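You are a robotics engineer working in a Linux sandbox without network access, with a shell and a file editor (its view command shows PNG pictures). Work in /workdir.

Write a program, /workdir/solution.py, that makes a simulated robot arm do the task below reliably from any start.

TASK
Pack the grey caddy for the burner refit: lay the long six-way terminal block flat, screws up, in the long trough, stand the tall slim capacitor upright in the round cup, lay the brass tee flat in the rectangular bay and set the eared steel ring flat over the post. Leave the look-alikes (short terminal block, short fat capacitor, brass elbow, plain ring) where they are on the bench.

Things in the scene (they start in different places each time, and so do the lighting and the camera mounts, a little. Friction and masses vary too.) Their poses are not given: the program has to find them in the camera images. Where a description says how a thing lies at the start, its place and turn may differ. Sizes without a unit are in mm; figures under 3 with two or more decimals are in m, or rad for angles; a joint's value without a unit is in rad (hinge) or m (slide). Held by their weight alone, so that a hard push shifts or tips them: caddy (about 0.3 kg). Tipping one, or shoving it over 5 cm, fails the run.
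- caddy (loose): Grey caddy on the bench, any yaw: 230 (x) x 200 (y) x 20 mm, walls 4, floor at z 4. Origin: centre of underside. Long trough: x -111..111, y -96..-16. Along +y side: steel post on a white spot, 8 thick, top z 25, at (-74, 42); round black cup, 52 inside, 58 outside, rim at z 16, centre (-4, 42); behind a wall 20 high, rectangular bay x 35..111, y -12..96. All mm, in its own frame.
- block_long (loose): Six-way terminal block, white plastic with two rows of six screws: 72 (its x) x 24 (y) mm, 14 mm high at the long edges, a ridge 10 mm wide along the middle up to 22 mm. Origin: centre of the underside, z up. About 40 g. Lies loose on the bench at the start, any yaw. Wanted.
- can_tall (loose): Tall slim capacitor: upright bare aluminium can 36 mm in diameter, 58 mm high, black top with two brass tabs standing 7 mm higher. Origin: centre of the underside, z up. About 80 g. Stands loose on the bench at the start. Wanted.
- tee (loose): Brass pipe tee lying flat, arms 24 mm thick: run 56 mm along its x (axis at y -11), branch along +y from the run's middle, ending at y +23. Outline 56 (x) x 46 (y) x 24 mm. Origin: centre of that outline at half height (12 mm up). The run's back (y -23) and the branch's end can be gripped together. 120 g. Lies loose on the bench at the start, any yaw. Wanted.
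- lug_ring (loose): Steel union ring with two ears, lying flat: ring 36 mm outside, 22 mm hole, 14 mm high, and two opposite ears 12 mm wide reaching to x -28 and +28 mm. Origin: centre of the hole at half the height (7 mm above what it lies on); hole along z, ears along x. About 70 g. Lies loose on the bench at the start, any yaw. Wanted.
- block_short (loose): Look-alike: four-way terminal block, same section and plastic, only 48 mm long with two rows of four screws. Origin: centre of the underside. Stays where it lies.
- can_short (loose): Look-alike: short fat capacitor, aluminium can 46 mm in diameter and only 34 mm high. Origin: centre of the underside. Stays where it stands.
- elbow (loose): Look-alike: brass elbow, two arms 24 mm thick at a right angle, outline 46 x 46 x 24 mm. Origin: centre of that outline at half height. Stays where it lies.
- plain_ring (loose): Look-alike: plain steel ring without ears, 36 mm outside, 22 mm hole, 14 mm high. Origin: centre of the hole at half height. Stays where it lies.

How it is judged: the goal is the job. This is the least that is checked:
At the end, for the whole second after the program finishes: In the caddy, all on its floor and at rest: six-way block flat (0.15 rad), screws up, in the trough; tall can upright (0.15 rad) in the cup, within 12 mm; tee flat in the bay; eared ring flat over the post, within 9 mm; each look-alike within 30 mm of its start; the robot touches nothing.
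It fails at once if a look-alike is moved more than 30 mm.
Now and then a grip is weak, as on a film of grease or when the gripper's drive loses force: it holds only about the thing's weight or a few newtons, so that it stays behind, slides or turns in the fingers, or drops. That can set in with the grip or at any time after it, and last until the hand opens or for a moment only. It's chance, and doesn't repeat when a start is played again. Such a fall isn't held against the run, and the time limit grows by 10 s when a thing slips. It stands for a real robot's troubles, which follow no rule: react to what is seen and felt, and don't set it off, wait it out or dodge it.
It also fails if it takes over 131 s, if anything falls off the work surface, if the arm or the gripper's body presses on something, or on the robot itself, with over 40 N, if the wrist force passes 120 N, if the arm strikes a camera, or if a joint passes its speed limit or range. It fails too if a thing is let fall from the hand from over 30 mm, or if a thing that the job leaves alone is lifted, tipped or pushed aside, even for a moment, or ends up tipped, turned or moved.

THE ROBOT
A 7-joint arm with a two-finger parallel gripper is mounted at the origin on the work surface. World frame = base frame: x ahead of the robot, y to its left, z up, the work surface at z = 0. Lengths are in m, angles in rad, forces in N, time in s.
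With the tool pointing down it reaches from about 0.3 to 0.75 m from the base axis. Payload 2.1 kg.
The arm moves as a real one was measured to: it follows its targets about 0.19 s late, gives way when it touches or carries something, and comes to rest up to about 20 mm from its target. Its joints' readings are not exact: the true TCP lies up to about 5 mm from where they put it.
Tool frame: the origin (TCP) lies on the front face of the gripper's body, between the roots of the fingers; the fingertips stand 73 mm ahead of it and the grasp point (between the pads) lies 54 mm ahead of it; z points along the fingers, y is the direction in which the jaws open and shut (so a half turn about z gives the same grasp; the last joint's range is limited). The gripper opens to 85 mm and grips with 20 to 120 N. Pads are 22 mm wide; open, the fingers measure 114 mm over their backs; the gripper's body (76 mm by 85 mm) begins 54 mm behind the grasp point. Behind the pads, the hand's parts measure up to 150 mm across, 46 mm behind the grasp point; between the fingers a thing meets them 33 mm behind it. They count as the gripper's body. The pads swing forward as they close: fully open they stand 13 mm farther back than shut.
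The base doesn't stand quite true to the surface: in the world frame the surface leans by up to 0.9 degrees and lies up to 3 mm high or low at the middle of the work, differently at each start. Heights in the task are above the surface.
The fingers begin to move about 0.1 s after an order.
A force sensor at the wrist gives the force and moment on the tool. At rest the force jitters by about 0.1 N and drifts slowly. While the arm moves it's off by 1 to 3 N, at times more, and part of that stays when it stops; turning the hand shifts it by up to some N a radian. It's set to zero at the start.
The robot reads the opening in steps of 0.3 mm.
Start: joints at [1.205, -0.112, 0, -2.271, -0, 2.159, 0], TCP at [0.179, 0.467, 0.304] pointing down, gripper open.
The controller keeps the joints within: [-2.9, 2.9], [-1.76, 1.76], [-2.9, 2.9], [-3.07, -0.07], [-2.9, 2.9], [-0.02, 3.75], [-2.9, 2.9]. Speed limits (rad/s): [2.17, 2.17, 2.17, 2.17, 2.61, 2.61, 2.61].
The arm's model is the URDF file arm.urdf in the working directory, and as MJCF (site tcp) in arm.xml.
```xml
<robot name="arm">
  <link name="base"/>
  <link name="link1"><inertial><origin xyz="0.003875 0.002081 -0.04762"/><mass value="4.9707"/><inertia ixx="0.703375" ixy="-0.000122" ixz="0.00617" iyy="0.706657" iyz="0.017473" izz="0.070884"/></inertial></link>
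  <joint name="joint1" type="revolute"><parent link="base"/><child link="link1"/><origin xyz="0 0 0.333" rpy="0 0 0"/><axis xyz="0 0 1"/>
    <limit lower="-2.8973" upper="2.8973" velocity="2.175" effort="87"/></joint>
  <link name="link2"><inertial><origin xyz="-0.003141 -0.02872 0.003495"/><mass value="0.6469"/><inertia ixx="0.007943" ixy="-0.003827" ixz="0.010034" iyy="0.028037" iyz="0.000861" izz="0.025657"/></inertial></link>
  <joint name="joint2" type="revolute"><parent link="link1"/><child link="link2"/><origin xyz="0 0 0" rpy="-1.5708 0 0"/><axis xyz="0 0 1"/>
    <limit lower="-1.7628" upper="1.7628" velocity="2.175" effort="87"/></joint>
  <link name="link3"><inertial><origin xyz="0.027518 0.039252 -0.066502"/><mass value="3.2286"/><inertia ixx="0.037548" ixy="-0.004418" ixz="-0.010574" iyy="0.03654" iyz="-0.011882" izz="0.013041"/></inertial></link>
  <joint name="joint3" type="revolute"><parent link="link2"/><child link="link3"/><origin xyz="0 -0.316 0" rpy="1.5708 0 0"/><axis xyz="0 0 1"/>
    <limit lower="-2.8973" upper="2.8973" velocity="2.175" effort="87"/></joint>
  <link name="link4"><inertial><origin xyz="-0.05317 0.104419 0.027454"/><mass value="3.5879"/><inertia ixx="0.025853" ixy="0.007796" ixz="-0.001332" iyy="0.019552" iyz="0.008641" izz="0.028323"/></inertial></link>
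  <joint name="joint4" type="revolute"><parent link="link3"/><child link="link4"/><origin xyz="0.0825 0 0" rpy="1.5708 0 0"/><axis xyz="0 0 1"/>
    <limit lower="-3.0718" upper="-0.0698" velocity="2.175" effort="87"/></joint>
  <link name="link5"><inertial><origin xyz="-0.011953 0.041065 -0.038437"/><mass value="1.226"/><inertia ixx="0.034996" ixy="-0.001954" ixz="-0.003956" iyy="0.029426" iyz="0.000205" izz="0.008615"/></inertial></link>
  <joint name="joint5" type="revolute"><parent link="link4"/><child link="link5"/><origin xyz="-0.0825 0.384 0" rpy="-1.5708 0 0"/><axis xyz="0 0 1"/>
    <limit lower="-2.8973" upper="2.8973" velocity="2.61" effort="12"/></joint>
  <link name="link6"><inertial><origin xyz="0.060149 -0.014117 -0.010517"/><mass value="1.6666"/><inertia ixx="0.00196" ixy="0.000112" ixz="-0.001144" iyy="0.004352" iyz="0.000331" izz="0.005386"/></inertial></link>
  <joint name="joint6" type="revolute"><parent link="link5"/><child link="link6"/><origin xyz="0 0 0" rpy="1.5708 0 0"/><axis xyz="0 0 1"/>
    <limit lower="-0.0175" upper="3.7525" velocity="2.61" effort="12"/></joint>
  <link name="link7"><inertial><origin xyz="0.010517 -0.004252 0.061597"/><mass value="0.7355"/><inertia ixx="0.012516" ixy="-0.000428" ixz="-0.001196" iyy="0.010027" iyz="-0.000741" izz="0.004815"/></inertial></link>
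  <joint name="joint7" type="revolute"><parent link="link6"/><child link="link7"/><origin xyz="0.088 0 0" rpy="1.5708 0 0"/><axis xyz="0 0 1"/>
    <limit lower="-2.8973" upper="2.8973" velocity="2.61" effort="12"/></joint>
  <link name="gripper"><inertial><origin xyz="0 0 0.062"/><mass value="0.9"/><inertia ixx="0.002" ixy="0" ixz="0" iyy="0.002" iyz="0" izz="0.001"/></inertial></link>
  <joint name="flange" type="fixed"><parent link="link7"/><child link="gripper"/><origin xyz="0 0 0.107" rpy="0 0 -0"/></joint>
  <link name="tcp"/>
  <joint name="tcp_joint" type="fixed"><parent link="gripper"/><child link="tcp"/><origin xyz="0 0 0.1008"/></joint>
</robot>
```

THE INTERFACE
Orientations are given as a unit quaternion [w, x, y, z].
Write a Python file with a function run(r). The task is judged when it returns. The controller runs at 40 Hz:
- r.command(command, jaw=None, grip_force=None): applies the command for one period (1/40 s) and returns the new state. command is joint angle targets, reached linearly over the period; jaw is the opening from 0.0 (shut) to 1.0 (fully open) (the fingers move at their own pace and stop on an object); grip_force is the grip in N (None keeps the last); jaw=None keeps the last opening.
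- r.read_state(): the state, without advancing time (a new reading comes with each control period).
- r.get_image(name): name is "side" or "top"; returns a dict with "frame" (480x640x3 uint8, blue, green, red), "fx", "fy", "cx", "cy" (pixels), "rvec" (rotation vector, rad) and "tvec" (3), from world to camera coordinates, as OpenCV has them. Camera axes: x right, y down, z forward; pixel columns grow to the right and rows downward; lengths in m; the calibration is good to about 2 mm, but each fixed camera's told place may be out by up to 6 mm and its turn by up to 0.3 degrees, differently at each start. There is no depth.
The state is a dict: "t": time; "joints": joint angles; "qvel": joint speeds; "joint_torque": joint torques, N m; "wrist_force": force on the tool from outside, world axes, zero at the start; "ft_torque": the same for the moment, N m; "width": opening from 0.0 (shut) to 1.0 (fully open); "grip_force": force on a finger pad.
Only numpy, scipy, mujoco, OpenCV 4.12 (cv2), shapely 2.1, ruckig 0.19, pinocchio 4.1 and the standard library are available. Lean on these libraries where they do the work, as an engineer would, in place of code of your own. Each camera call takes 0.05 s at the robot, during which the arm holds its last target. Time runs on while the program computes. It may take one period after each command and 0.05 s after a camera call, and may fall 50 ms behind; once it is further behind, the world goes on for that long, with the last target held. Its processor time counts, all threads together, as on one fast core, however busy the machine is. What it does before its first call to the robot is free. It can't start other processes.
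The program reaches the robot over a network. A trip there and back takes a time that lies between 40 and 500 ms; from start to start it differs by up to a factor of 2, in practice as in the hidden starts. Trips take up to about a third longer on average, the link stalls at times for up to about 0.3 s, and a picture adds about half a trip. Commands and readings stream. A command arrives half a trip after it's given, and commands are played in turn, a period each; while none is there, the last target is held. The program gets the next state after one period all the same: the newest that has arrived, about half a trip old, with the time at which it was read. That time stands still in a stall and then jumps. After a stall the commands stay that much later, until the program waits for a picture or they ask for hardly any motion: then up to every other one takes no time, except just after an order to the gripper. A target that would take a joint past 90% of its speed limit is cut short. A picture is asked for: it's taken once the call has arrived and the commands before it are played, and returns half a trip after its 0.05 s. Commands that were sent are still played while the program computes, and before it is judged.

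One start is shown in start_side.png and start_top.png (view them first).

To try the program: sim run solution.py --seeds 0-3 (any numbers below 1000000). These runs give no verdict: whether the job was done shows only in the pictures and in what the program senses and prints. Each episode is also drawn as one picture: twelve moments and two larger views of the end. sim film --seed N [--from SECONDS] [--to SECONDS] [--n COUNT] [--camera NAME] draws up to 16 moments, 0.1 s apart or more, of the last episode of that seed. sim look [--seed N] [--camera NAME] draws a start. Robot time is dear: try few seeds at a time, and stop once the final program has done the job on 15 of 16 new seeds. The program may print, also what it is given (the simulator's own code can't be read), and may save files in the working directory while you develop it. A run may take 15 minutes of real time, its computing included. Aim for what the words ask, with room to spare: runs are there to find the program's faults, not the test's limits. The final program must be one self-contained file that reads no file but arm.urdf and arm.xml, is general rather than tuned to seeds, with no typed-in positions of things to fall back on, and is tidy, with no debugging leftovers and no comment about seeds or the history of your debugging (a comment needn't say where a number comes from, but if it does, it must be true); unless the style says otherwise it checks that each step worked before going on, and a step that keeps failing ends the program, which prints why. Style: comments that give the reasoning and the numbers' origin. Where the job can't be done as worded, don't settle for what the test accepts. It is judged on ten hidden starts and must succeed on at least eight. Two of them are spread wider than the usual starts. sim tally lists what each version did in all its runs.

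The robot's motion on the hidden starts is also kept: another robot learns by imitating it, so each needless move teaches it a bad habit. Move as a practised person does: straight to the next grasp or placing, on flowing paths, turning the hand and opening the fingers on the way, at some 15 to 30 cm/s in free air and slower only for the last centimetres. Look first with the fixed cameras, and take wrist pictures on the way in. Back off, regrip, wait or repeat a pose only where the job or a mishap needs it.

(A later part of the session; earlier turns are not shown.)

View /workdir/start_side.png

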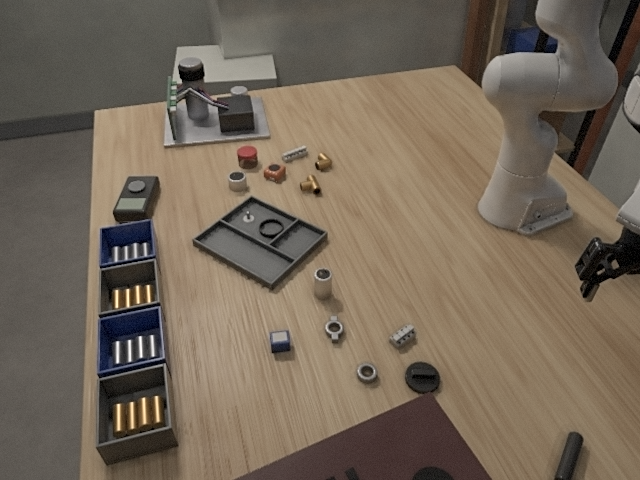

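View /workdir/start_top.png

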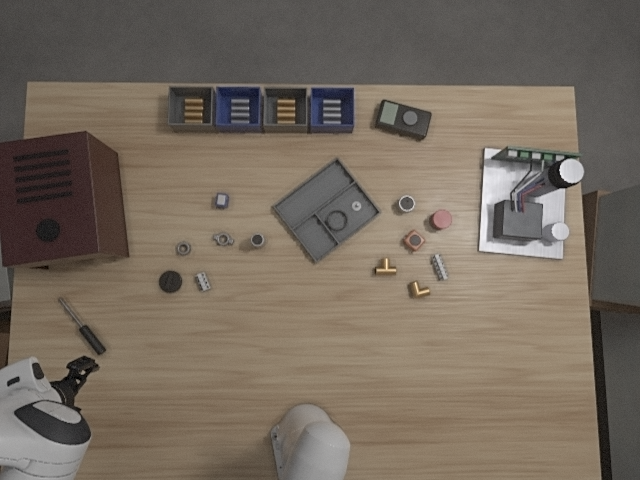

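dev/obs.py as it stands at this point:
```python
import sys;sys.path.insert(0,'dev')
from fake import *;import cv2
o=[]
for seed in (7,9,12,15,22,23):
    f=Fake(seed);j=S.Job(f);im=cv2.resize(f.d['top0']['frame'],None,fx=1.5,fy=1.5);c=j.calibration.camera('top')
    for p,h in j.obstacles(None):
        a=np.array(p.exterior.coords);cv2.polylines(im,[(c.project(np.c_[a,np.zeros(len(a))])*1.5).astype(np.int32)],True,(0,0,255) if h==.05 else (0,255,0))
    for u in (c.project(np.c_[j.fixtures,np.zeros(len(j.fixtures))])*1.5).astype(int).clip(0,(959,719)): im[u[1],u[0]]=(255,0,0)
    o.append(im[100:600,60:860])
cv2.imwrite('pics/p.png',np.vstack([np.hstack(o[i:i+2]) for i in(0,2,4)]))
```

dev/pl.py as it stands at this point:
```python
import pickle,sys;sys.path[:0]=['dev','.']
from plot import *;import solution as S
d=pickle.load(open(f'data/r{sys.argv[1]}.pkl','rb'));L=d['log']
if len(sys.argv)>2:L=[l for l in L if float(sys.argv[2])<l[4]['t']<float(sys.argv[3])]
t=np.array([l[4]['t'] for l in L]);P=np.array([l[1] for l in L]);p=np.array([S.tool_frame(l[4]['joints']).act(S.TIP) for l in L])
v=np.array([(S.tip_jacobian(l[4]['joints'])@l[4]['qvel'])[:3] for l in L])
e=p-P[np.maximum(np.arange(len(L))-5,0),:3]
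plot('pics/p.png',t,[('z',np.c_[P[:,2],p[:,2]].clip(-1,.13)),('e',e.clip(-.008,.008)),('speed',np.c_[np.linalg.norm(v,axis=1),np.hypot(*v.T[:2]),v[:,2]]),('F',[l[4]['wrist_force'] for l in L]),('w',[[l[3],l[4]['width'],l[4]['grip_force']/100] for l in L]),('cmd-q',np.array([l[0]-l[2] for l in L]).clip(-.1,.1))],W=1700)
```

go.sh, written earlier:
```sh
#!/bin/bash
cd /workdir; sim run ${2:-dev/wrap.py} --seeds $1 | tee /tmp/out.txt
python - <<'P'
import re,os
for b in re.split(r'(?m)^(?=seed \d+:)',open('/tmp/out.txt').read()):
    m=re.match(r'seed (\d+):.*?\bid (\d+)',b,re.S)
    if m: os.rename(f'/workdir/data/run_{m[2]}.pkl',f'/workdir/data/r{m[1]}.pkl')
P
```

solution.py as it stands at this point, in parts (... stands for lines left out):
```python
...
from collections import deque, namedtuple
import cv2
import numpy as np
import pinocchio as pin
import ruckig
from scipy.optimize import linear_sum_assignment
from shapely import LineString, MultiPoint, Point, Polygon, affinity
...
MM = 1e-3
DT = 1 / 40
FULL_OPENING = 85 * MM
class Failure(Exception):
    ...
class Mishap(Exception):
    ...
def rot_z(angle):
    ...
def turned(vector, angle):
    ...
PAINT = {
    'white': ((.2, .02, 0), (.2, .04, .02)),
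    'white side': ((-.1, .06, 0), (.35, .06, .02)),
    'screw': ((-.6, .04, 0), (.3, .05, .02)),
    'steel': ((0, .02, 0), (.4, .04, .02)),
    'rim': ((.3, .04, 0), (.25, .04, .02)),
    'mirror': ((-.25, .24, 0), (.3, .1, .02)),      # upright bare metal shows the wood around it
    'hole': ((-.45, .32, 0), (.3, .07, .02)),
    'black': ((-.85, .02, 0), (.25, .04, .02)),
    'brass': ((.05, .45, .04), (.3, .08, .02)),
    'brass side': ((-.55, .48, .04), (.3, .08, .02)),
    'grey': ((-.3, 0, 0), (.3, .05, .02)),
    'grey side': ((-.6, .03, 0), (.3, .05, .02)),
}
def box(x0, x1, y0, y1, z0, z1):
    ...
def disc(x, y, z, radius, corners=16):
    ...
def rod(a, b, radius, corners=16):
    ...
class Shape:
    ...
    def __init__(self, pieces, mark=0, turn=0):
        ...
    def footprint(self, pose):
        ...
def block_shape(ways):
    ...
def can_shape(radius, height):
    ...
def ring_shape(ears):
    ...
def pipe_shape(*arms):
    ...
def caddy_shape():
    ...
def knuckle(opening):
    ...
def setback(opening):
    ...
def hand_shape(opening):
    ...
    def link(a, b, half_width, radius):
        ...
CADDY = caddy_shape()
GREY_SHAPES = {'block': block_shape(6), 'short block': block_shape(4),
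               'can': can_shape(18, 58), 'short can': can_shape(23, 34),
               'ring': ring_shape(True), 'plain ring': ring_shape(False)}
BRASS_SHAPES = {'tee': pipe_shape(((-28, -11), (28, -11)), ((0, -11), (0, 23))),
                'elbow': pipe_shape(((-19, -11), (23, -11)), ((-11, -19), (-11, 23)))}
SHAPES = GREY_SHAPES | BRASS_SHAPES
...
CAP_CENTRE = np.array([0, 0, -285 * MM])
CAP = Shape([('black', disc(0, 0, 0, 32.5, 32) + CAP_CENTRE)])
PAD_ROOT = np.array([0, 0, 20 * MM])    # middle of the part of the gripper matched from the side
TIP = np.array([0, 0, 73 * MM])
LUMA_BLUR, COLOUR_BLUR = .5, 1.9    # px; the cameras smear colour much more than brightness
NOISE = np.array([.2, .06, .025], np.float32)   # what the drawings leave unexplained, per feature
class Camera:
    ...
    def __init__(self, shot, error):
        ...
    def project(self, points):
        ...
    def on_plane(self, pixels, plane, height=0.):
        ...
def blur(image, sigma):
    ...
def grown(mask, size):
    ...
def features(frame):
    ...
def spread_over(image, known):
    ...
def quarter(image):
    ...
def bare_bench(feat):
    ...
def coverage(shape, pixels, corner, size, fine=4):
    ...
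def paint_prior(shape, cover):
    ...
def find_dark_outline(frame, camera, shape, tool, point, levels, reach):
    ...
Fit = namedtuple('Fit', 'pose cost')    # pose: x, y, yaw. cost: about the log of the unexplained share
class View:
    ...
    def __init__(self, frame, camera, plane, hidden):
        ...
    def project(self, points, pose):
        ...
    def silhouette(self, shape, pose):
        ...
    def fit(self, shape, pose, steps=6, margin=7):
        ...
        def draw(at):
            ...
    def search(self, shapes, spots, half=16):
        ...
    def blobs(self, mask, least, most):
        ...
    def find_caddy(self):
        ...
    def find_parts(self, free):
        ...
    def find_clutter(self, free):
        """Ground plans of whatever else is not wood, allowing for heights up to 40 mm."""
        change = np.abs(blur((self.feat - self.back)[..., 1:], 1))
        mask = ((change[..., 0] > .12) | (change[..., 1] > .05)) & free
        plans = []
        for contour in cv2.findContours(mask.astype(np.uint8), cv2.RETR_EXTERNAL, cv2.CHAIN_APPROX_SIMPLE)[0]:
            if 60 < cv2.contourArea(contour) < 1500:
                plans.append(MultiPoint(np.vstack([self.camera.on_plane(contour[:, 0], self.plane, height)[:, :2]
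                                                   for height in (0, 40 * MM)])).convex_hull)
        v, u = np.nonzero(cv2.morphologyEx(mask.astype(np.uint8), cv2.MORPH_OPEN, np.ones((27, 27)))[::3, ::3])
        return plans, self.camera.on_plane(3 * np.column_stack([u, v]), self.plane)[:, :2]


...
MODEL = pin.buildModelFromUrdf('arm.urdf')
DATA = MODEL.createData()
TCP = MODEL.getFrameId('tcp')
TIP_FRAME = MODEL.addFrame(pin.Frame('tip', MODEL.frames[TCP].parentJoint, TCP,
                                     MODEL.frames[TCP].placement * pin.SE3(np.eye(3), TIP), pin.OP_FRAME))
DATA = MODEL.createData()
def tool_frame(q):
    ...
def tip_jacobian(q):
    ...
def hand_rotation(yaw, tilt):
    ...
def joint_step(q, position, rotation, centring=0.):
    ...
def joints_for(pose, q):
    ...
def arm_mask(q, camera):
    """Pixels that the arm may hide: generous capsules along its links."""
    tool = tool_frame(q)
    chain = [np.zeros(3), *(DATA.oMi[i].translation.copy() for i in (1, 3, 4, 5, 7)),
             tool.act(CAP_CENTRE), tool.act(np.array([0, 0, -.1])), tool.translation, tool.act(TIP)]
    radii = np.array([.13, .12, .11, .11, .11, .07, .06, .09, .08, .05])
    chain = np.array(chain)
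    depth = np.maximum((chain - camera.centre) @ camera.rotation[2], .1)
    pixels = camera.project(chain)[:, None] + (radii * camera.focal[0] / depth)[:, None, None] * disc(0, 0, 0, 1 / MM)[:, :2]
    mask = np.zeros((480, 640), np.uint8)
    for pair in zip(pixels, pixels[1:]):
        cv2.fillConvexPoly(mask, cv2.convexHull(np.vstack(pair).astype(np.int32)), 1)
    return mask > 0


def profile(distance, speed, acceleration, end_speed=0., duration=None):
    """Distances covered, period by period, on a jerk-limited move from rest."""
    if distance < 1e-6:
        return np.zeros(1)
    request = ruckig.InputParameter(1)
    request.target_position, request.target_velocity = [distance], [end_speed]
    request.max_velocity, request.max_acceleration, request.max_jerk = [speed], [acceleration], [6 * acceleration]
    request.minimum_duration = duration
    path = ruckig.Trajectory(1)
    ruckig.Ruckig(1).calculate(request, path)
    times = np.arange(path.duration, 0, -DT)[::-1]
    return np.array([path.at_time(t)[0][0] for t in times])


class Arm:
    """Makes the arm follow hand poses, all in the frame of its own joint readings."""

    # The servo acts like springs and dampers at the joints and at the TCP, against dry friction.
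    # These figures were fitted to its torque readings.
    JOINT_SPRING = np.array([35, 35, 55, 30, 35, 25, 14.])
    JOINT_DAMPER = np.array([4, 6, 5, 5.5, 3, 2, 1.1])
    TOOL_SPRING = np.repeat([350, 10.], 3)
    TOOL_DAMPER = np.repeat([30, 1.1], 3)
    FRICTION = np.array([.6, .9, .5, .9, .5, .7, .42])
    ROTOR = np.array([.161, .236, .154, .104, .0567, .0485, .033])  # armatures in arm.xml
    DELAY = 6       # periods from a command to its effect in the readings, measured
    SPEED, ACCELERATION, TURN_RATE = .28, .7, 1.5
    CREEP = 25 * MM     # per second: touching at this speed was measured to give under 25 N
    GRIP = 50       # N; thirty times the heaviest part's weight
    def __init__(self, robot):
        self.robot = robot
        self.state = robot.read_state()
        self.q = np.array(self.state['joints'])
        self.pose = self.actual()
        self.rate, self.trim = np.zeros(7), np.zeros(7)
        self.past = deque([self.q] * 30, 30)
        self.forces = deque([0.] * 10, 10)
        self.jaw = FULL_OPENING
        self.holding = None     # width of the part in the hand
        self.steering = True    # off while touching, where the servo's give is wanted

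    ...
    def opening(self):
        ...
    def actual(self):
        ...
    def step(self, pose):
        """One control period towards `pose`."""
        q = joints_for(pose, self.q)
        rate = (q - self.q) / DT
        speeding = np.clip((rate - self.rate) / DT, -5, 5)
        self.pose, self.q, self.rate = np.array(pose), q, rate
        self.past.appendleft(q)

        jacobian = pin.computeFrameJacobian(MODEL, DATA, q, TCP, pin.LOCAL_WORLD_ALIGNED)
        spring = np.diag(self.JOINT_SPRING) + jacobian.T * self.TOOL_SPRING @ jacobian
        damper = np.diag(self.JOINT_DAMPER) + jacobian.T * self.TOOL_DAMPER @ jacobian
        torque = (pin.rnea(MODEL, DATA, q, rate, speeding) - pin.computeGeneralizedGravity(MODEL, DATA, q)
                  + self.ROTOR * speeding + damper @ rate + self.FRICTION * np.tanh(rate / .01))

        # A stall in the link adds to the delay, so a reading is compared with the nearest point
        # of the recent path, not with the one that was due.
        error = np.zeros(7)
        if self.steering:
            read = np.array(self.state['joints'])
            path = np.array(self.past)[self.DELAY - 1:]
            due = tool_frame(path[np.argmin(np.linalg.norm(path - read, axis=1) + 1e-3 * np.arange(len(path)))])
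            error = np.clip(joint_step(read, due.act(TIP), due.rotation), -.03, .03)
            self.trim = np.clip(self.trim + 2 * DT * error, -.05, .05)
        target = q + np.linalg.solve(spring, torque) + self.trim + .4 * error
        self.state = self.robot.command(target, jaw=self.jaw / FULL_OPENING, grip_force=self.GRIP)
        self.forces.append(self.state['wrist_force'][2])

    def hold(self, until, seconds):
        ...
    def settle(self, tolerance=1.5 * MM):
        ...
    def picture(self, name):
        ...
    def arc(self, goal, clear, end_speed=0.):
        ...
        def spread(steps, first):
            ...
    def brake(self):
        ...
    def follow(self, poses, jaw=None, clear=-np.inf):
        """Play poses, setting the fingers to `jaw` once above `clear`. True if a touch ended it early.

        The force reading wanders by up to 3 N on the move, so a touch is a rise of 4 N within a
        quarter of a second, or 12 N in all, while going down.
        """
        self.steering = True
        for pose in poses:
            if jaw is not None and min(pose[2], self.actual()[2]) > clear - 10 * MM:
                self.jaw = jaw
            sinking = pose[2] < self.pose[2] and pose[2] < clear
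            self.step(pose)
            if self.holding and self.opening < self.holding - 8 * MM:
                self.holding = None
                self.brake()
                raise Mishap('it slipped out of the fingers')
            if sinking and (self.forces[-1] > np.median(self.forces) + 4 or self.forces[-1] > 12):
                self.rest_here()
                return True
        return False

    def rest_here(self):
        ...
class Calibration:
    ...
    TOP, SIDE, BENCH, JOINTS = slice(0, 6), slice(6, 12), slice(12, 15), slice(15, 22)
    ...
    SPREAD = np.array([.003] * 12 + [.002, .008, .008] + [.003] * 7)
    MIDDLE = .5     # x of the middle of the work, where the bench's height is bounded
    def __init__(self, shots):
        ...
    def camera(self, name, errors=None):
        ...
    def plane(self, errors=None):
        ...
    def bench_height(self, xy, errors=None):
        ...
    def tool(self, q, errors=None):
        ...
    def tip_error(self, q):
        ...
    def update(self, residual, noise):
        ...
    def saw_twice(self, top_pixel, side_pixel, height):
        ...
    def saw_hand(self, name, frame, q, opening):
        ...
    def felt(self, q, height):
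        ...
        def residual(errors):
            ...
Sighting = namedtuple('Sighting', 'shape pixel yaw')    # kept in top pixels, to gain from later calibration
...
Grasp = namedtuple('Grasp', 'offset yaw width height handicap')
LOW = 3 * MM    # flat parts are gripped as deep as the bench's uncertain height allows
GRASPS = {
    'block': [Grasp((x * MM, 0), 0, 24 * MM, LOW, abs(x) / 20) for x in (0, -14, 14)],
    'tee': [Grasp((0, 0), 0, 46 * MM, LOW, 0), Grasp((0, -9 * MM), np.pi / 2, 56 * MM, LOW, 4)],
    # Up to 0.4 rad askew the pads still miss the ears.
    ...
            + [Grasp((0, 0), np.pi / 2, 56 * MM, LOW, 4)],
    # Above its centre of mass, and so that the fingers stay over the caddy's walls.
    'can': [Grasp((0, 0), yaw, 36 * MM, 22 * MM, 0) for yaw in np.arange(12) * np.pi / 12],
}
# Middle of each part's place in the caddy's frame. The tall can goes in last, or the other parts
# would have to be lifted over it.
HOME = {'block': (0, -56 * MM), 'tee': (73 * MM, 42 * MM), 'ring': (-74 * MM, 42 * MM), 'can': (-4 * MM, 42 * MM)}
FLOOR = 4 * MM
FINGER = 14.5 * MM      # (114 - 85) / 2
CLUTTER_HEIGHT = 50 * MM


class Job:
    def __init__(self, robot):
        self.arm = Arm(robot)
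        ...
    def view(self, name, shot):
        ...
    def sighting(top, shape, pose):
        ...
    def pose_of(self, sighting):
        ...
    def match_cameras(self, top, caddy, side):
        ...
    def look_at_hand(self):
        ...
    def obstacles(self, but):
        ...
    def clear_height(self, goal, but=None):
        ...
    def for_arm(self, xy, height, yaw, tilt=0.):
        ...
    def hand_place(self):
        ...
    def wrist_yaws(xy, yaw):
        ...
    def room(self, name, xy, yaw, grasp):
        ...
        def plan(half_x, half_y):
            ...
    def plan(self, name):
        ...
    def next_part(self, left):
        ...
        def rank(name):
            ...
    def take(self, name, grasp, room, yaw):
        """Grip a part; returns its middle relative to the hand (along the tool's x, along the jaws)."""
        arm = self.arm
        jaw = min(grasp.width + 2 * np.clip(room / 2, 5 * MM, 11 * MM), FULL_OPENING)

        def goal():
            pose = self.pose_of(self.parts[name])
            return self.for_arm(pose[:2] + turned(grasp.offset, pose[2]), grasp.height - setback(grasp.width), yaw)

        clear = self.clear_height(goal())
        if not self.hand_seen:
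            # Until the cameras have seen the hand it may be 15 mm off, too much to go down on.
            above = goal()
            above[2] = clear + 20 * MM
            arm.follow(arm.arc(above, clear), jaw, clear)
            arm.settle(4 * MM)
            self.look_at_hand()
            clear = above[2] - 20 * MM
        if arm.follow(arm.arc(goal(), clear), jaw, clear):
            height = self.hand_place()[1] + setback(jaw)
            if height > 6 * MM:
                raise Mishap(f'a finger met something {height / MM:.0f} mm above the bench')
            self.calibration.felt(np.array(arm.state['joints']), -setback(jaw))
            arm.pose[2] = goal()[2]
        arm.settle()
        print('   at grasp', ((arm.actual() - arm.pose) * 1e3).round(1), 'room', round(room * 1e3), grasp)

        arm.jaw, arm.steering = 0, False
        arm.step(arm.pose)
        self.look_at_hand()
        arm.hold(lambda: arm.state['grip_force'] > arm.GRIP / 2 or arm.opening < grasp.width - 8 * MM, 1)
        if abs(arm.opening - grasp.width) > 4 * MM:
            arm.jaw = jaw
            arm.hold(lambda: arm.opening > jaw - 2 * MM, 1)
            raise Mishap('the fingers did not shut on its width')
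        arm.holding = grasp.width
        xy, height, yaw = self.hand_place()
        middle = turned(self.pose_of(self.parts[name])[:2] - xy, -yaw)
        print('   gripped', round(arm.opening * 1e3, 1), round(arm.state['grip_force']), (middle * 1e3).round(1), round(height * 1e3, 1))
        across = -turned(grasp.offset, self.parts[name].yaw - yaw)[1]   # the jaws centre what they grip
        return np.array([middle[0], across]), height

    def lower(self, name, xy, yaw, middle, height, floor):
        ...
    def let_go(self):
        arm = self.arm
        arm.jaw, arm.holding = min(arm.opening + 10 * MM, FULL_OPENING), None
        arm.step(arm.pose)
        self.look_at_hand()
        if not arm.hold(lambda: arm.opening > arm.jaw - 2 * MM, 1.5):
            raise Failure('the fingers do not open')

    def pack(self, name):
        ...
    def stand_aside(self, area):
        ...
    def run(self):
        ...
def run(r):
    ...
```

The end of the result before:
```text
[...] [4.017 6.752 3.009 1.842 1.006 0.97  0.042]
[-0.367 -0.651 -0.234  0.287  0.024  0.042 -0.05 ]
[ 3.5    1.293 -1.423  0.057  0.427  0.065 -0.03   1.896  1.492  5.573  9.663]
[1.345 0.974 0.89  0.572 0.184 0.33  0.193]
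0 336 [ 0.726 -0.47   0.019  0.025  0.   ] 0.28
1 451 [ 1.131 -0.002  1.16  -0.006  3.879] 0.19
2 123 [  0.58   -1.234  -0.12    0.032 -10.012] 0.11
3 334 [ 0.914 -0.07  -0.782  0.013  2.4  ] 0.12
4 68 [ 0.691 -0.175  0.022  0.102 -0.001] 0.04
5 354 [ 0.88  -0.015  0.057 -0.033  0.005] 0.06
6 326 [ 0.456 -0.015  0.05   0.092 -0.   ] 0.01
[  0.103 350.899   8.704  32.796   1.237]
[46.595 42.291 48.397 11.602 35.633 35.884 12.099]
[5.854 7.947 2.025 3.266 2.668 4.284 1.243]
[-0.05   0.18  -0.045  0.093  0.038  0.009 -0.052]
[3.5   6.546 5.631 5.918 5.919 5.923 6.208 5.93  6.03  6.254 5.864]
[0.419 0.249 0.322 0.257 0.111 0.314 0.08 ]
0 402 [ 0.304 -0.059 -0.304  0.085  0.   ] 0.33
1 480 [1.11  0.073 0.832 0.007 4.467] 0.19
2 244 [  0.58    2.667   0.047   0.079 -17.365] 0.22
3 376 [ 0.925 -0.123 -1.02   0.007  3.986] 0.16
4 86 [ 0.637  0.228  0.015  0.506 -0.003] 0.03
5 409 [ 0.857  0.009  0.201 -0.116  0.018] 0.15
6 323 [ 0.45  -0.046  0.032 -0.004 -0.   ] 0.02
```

```bash
cd /workdir; python - <<'E'
s=open('solution.py').read()
def rep(a,b):
    global s
    assert s.count(a)==1,a
    s=s.replace(a,b)
rep("np.array([.6, .9, .5, .9, .5, .7, .42])","np.array([.55, 1.05, .55, .88, .6, .8, .43])\n    SAG = 2     # N; the servo holds up a little less than the arm weighs")
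rep("self.rate, self.trim = np.zeros(7), np.zeros(7)","self.rate, self.trim, self.sliding = np.zeros(7), np.zeros(7), np.zeros(7)")
rep("""        torque = (pin.rnea""","""        # Friction is pushed against until a joint turns back, so that it does not stop short.
        self.sliding += (np.sign(rate) - self.sliding) * (1 - np.exp(-np.abs(rate) * DT / 5e-4))
        torque = (pin.rnea""")
rep("self.FRICTION * np.tanh(rate / .01))","self.FRICTION * self.sliding\n                  + jacobian[2] * (self.SAG + self.load))")
rep("        self.holding = None     # width of the part in the hand\n","        self.holding = None     # width of the part in the hand\n        self.load = 0.          # and its weight\n")
rep("self.trim + 2 * DT * error,","self.trim + 2 * DT * error / (1 + np.linalg.norm(jacobian[:3] @ rate) / .06),")
rep("JOINT_DAMPER = np.array([4, 6, 5, 5.5, 3, 2, 1.1])","JOINT_DAMPER = np.array([4.5, 6.5, 5, 6, 3, 2.3, 1.3])")
rep("np.repeat([30, 1.1], 3)","np.repeat([33, 1.2], 3)")
rep("GRIP = 50       # N; thirty times","GRIP = 40       # N; over thirty times")
rep("        arm.holding = grasp.width\n","        arm.holding, arm.load = arm.opening, WEIGHT[name]\n")
rep("arm.jaw, arm.holding = min(arm.opening + 10 * MM, FULL_OPENING), None","arm.jaw, arm.holding, arm.load = min(arm.holding + 12 * MM, FULL_OPENING), None, 0.")
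rep("                self.holding = None\n","                self.holding, self.load = None, 0.\n")
rep("if abs(arm.opening - grasp.width) > 4 * MM:","if not -6 * MM < arm.opening - grasp.width < 3 * MM:   # the pads give by up to 3 mm")
rep("FLOOR = 4 * MM\n","WEIGHT = {'block': .4, 'tee': 1.2, 'ring': .7, 'can': .8}\nFLOOR = 4 * MM\n")
rep("""    chain = [np.zeros(3), *(DATA.oMi[i].translation.copy() for i in (1, 3, 4, 5, 7)),
             tool.act(CAP_CENTRE), tool.act(np.array([0, 0, -.1])), tool.translation, tool.act(TIP)]
    radii = np.array([.13, .12, .11, .11, .11, .07, .06, .09, .08, .05])
    chain = np.array(chain)
""","""    forearm = [DATA.oMi[5].act(np.array(p)) for p in ((0, 0, -.22), (0, .08, -.12), (0, .08, 0))]    # it bulges sideways
    chain = np.array([np.zeros(3), *(DATA.oMi[i].translation for i in (1, 3, 4)), *forearm, DATA.oMi[5].translation,
                      tool.act(CAP_CENTRE), tool.act(np.array([0, 0, -.1])), tool.translation, tool.act(TIP)])
    radii = np.array([.13, .13, .11, .11, .07, .06, .06, .08, .055, .09, .08, .05])
""")
rep("""        v, u = np.nonzero(cv2.morphologyEx(mask.astype""","""        mask |= (self.feat[..., 0] < np.median(self.back[::8, ::8, 0]) - .55) & free
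        v, u = np.nonzero(cv2.morphologyEx(mask.astype""")
open('solution.py','w').write(s)
E
python dev/obs.py; cp pics/p.png pics/p0.png;  dev/go.sh 2-5;python dev/pl.py 3
```

View /workdir/pics/p.png

View /workdir/pics/p0.png

```text
seed 2: ran (30.67 s, 0.38 s of it while the program computed)
  peaks (forces smoothed over 0.04 s; joint_speed as a share of its limit): {'wrist_N': 9.69, 'joint_speed': 0.47}
  printed:
       at grasp [ 0.  -0.6 -1.3 -0.8  1.4] room 33 Grasp(offset=(0, 0), yaw=0, width=0.036000000000000004, height=0.003, handicap=0)
       gripped 33.2 40 [-1.2  1.2] 1.2
       at place [ 0.3  0.6  0.4 -6.6 -1.2]
      7.5 s: ring put down
       at grasp [-1.  -1.1  0.3  1.  -1.1] room 24 Grasp(offset=(0.0, 0), yaw=0, width=0.024, height=0.003, handicap=0.0)
       gripped 22.6 43 [-0.8 -0.7] 0.9
       at place [-0.5 -0.5 -0.9  0.5  1.1]
     14.4 s: block put down
       at grasp [-1.   0.4 -0.6 -3.2  0.8] room 52 Grasp(offset=(0, 0), yaw=0, width=0.046, height=0.003, handicap=0)
       gripped 44.6 41 [-0.7  0.1] 0.3
       at place [ 0.2  2.5 -0.3  7.3 -1.7]
     20.6 s: tee put down
       at grasp [-0.7  1.1 -0.6 -0.  -0.4] room 18 Grasp(offset=(0, 0), yaw=np.float64(0.5235987755982988), width=0.036000000000000004, height=0.022, handicap=0)
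       gripped 34.8 40 [-0.9  0.1] 20.8
       at place [-0.8  0.4  0.1 -3.2  3.1]
     27.1 s: can put down
    id 338281 [-0.9, 0.3, 0.5, 0.4, -0.9, -0.2, -1.0, -0.4, 1.3, 0.8, -1.1, 0.8, -0.2, 0.5, 1.4, -0.0, 0.3, 0.3, -1.0, 0.6, 0.5, 0.0]
seed 3: ran (29.14 s, 0.38 s of it while the program computed)
  peaks (forces smoothed over 0.04 s; joint_speed as a share of its limit): {'wrist_N': 8.01, 'joint_speed': 0.38}
  printed:
       at grasp [ 0.2 -0.  -1.  -1.3  1.5] room 35 Grasp(offset=(0.0, 0), yaw=0, width=0.024, height=0.003, handicap=0.0)
       gripped 22.6 39 [-1.2  0. ] 2.2
       at place [-0.   0.6 -0.7 -0.9 -0.8]
      7.2 s: block put down
       at grasp [-0.7  0.8 -0.3 -0.  -1.8] room 44 Grasp(offset=(0, 0), yaw=0, width=0.046, height=0.003, handicap=0)
       gripped 44.9 40 [-1.3  0.8] 0.6
       at place [-0.4 -0.3 -1.6  0.4  1.9]
     13.2 s: tee put down
       at grasp [-0.9 -0.2 -1.1 -0.7  4.2] room 24 Grasp(offset=(0, 0), yaw=0, width=0.036000000000000004, height=0.003, handicap=0)
       gripped 32.9 40 [-3.4 -0.6] 3.4
       at place [-0.3  1.3  1.8  4.2 -0.1]
     19.8 s: ring put down
       at grasp [-1.1 -0.6  0.3 -4.1  1.6] room 53 Grasp(offset=(0, 0), yaw=np.float64(0.5235987755982988), width=0.036000000000000004, height=0.022, handicap=0)
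       gripped 34.8 40 [-1.1 -0.2] 21.6
       at place [-0.4  0.3  1.8  2.9 -0.2]
     26.0 s: can put down
    id 127444 [-0.4, 0.5, 0.6, -0.4, 0.4, -0.1, 0.2, -0.7, 0.4, -0.6, -0.6, -0.8, -0.0, 1.7, 0.0, -0.4, -0.3, -0.1, -0.9, -0.1, 0.0, 0.0]
seed 4: ran (29.67 s, 0.38 s of it while the program computed)
  peaks (forces smoothed over 0.04 s; joint_speed as a share of its limit): {'wrist_N': 7.64, 'joint_speed': 0.43}
  printed:
       at grasp [ 0.1 -0.2 -1.2  2.   0.8] room 42 Grasp(offset=(0.0, 0), yaw=0, width=0.024, height=0.003, handicap=0.0)
       gripped 22.6 41 [-0.9  1.2] 1.7
       at place [ 0.1  0.2  1.3 -4.3  1.1]
      7.5 s: block put down
       at grasp [-0.4 -0.4 -0.5 -0.1  0.7] room 56 Grasp(offset=(0, 0), yaw=0, width=0.046, height=0.003, handicap=0)
       gripped 44.6 39 [-0.1 -2.6] 0.6
       at place [-0.5 -0.4 -1.   2.1  0.5]
     13.1 s: tee put down
       at grasp [-1.   1.1  0.2  1.4  0.6] room 104 Grasp(offset=(0, 0), yaw=0, width=0.036000000000000004, height=0.003, handicap=0)
       gripped 32.9 40 [-1.3  0.7] 2.2
       at place [-0.3  1.   0.2 -0.5 -0.1]
     20.4 s: ring put down
       at grasp [-1.   0.8 -0.5  3.1  1.5] room 82 Grasp(offset=(0, 0), yaw=np.float64(0.5235987755982988), width=0.036000000000000004, height=0.022, handicap=0)
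       gripped 34.8 40 [-0.3  0.6] 20.6
       at place [ 0.6  0.3 -3.1 -0.4 -0.9]
     26.2 s: can put down
    id 135835 [0.7, -0.2, 1.9, -0.2, 0.6, -1.3, 0.2, -0.2, 0.5, -0.0, 0.3, 0.8, 0.8, -0.8, 0.6, -0.2, 1.3, 0.0, -1.1, 0.9, 0.4, 0.0]
seed 5: ran (34.5 s, 0.47 s of it while the program computed)
  peaks (forces smoothed over 0.04 s; joint_speed as a share of its limit): {'wrist_N': 9.96, 'joint_speed': 0.56}
  printed:
       at grasp [ 0.3  0.5 -1.3  0.7 -1.1] room 31 Grasp(offset=(0.0, 0), yaw=0, width=0.024, height=0.003, handicap=0.0)
       gripped 22.6 41 [-1.2  0.5] 1.0
       at place [ 0.4  0.8 -0.4  2.5 -0. ]
      9.0 s: block put down
       at grasp [-0.4  0.7  0.4 -0.4 -2.7] room 14 Grasp(offset=(0, 0), yaw=0, width=0.046, height=0.003, handicap=0)
       gripped 44.6 42 [-1.6  0.7] 0.4
       at place [-1.5 -1.2 -0.8 -2.2 -0.6]
     16.7 s: tee put down
       at grasp [-0.9 -0.8  0.2  3.  -2.2] room 49 Grasp(offset=(0, 0), yaw=-0.4, width=0.036000000000000004, height=0.003, handicap=0.8)
       gripped 33.7 40 [-0.6 -0.9] 3.4
       at place [-0.1 -0.7 -0.4 -2.9 -0.3]
     23.9 s: ring put down
       at grasp [-1.1 -0.6 -0.5 -2.1 -1.1] room 51 Grasp(offset=(0, 0), yaw=np.float64(1.832595714594046), width=0.036000000000000004, height=0.022, handicap=0)
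       gripped 34.8 39 [-0.4  0.7] 21.0
       at place [-0.3  0.6 -0.1 -2.4 -5. ]
     30.8 s: can put down
    id 161574 [-0.2, -0.1, 1.3, 0.2, 0.4, -1.1, 0.2, 1.1, 0.7, 0.6, 0.5, 0.8, -0.2, 0.0, 1.5, -0.8, 0.9, 0.7, -2.0, 0.7, 0.4, 0.0]
seed 2 drawn, picture: /workdir/pics/film_31_2.png
seed 3 drawn, picture: /workdir/pics/film_31_3.png
seed 4 drawn, picture: /workdir/pics/film_31_4.png
seed 5 drawn, picture: /workdir/pics/film_31_5.png
4 run
```

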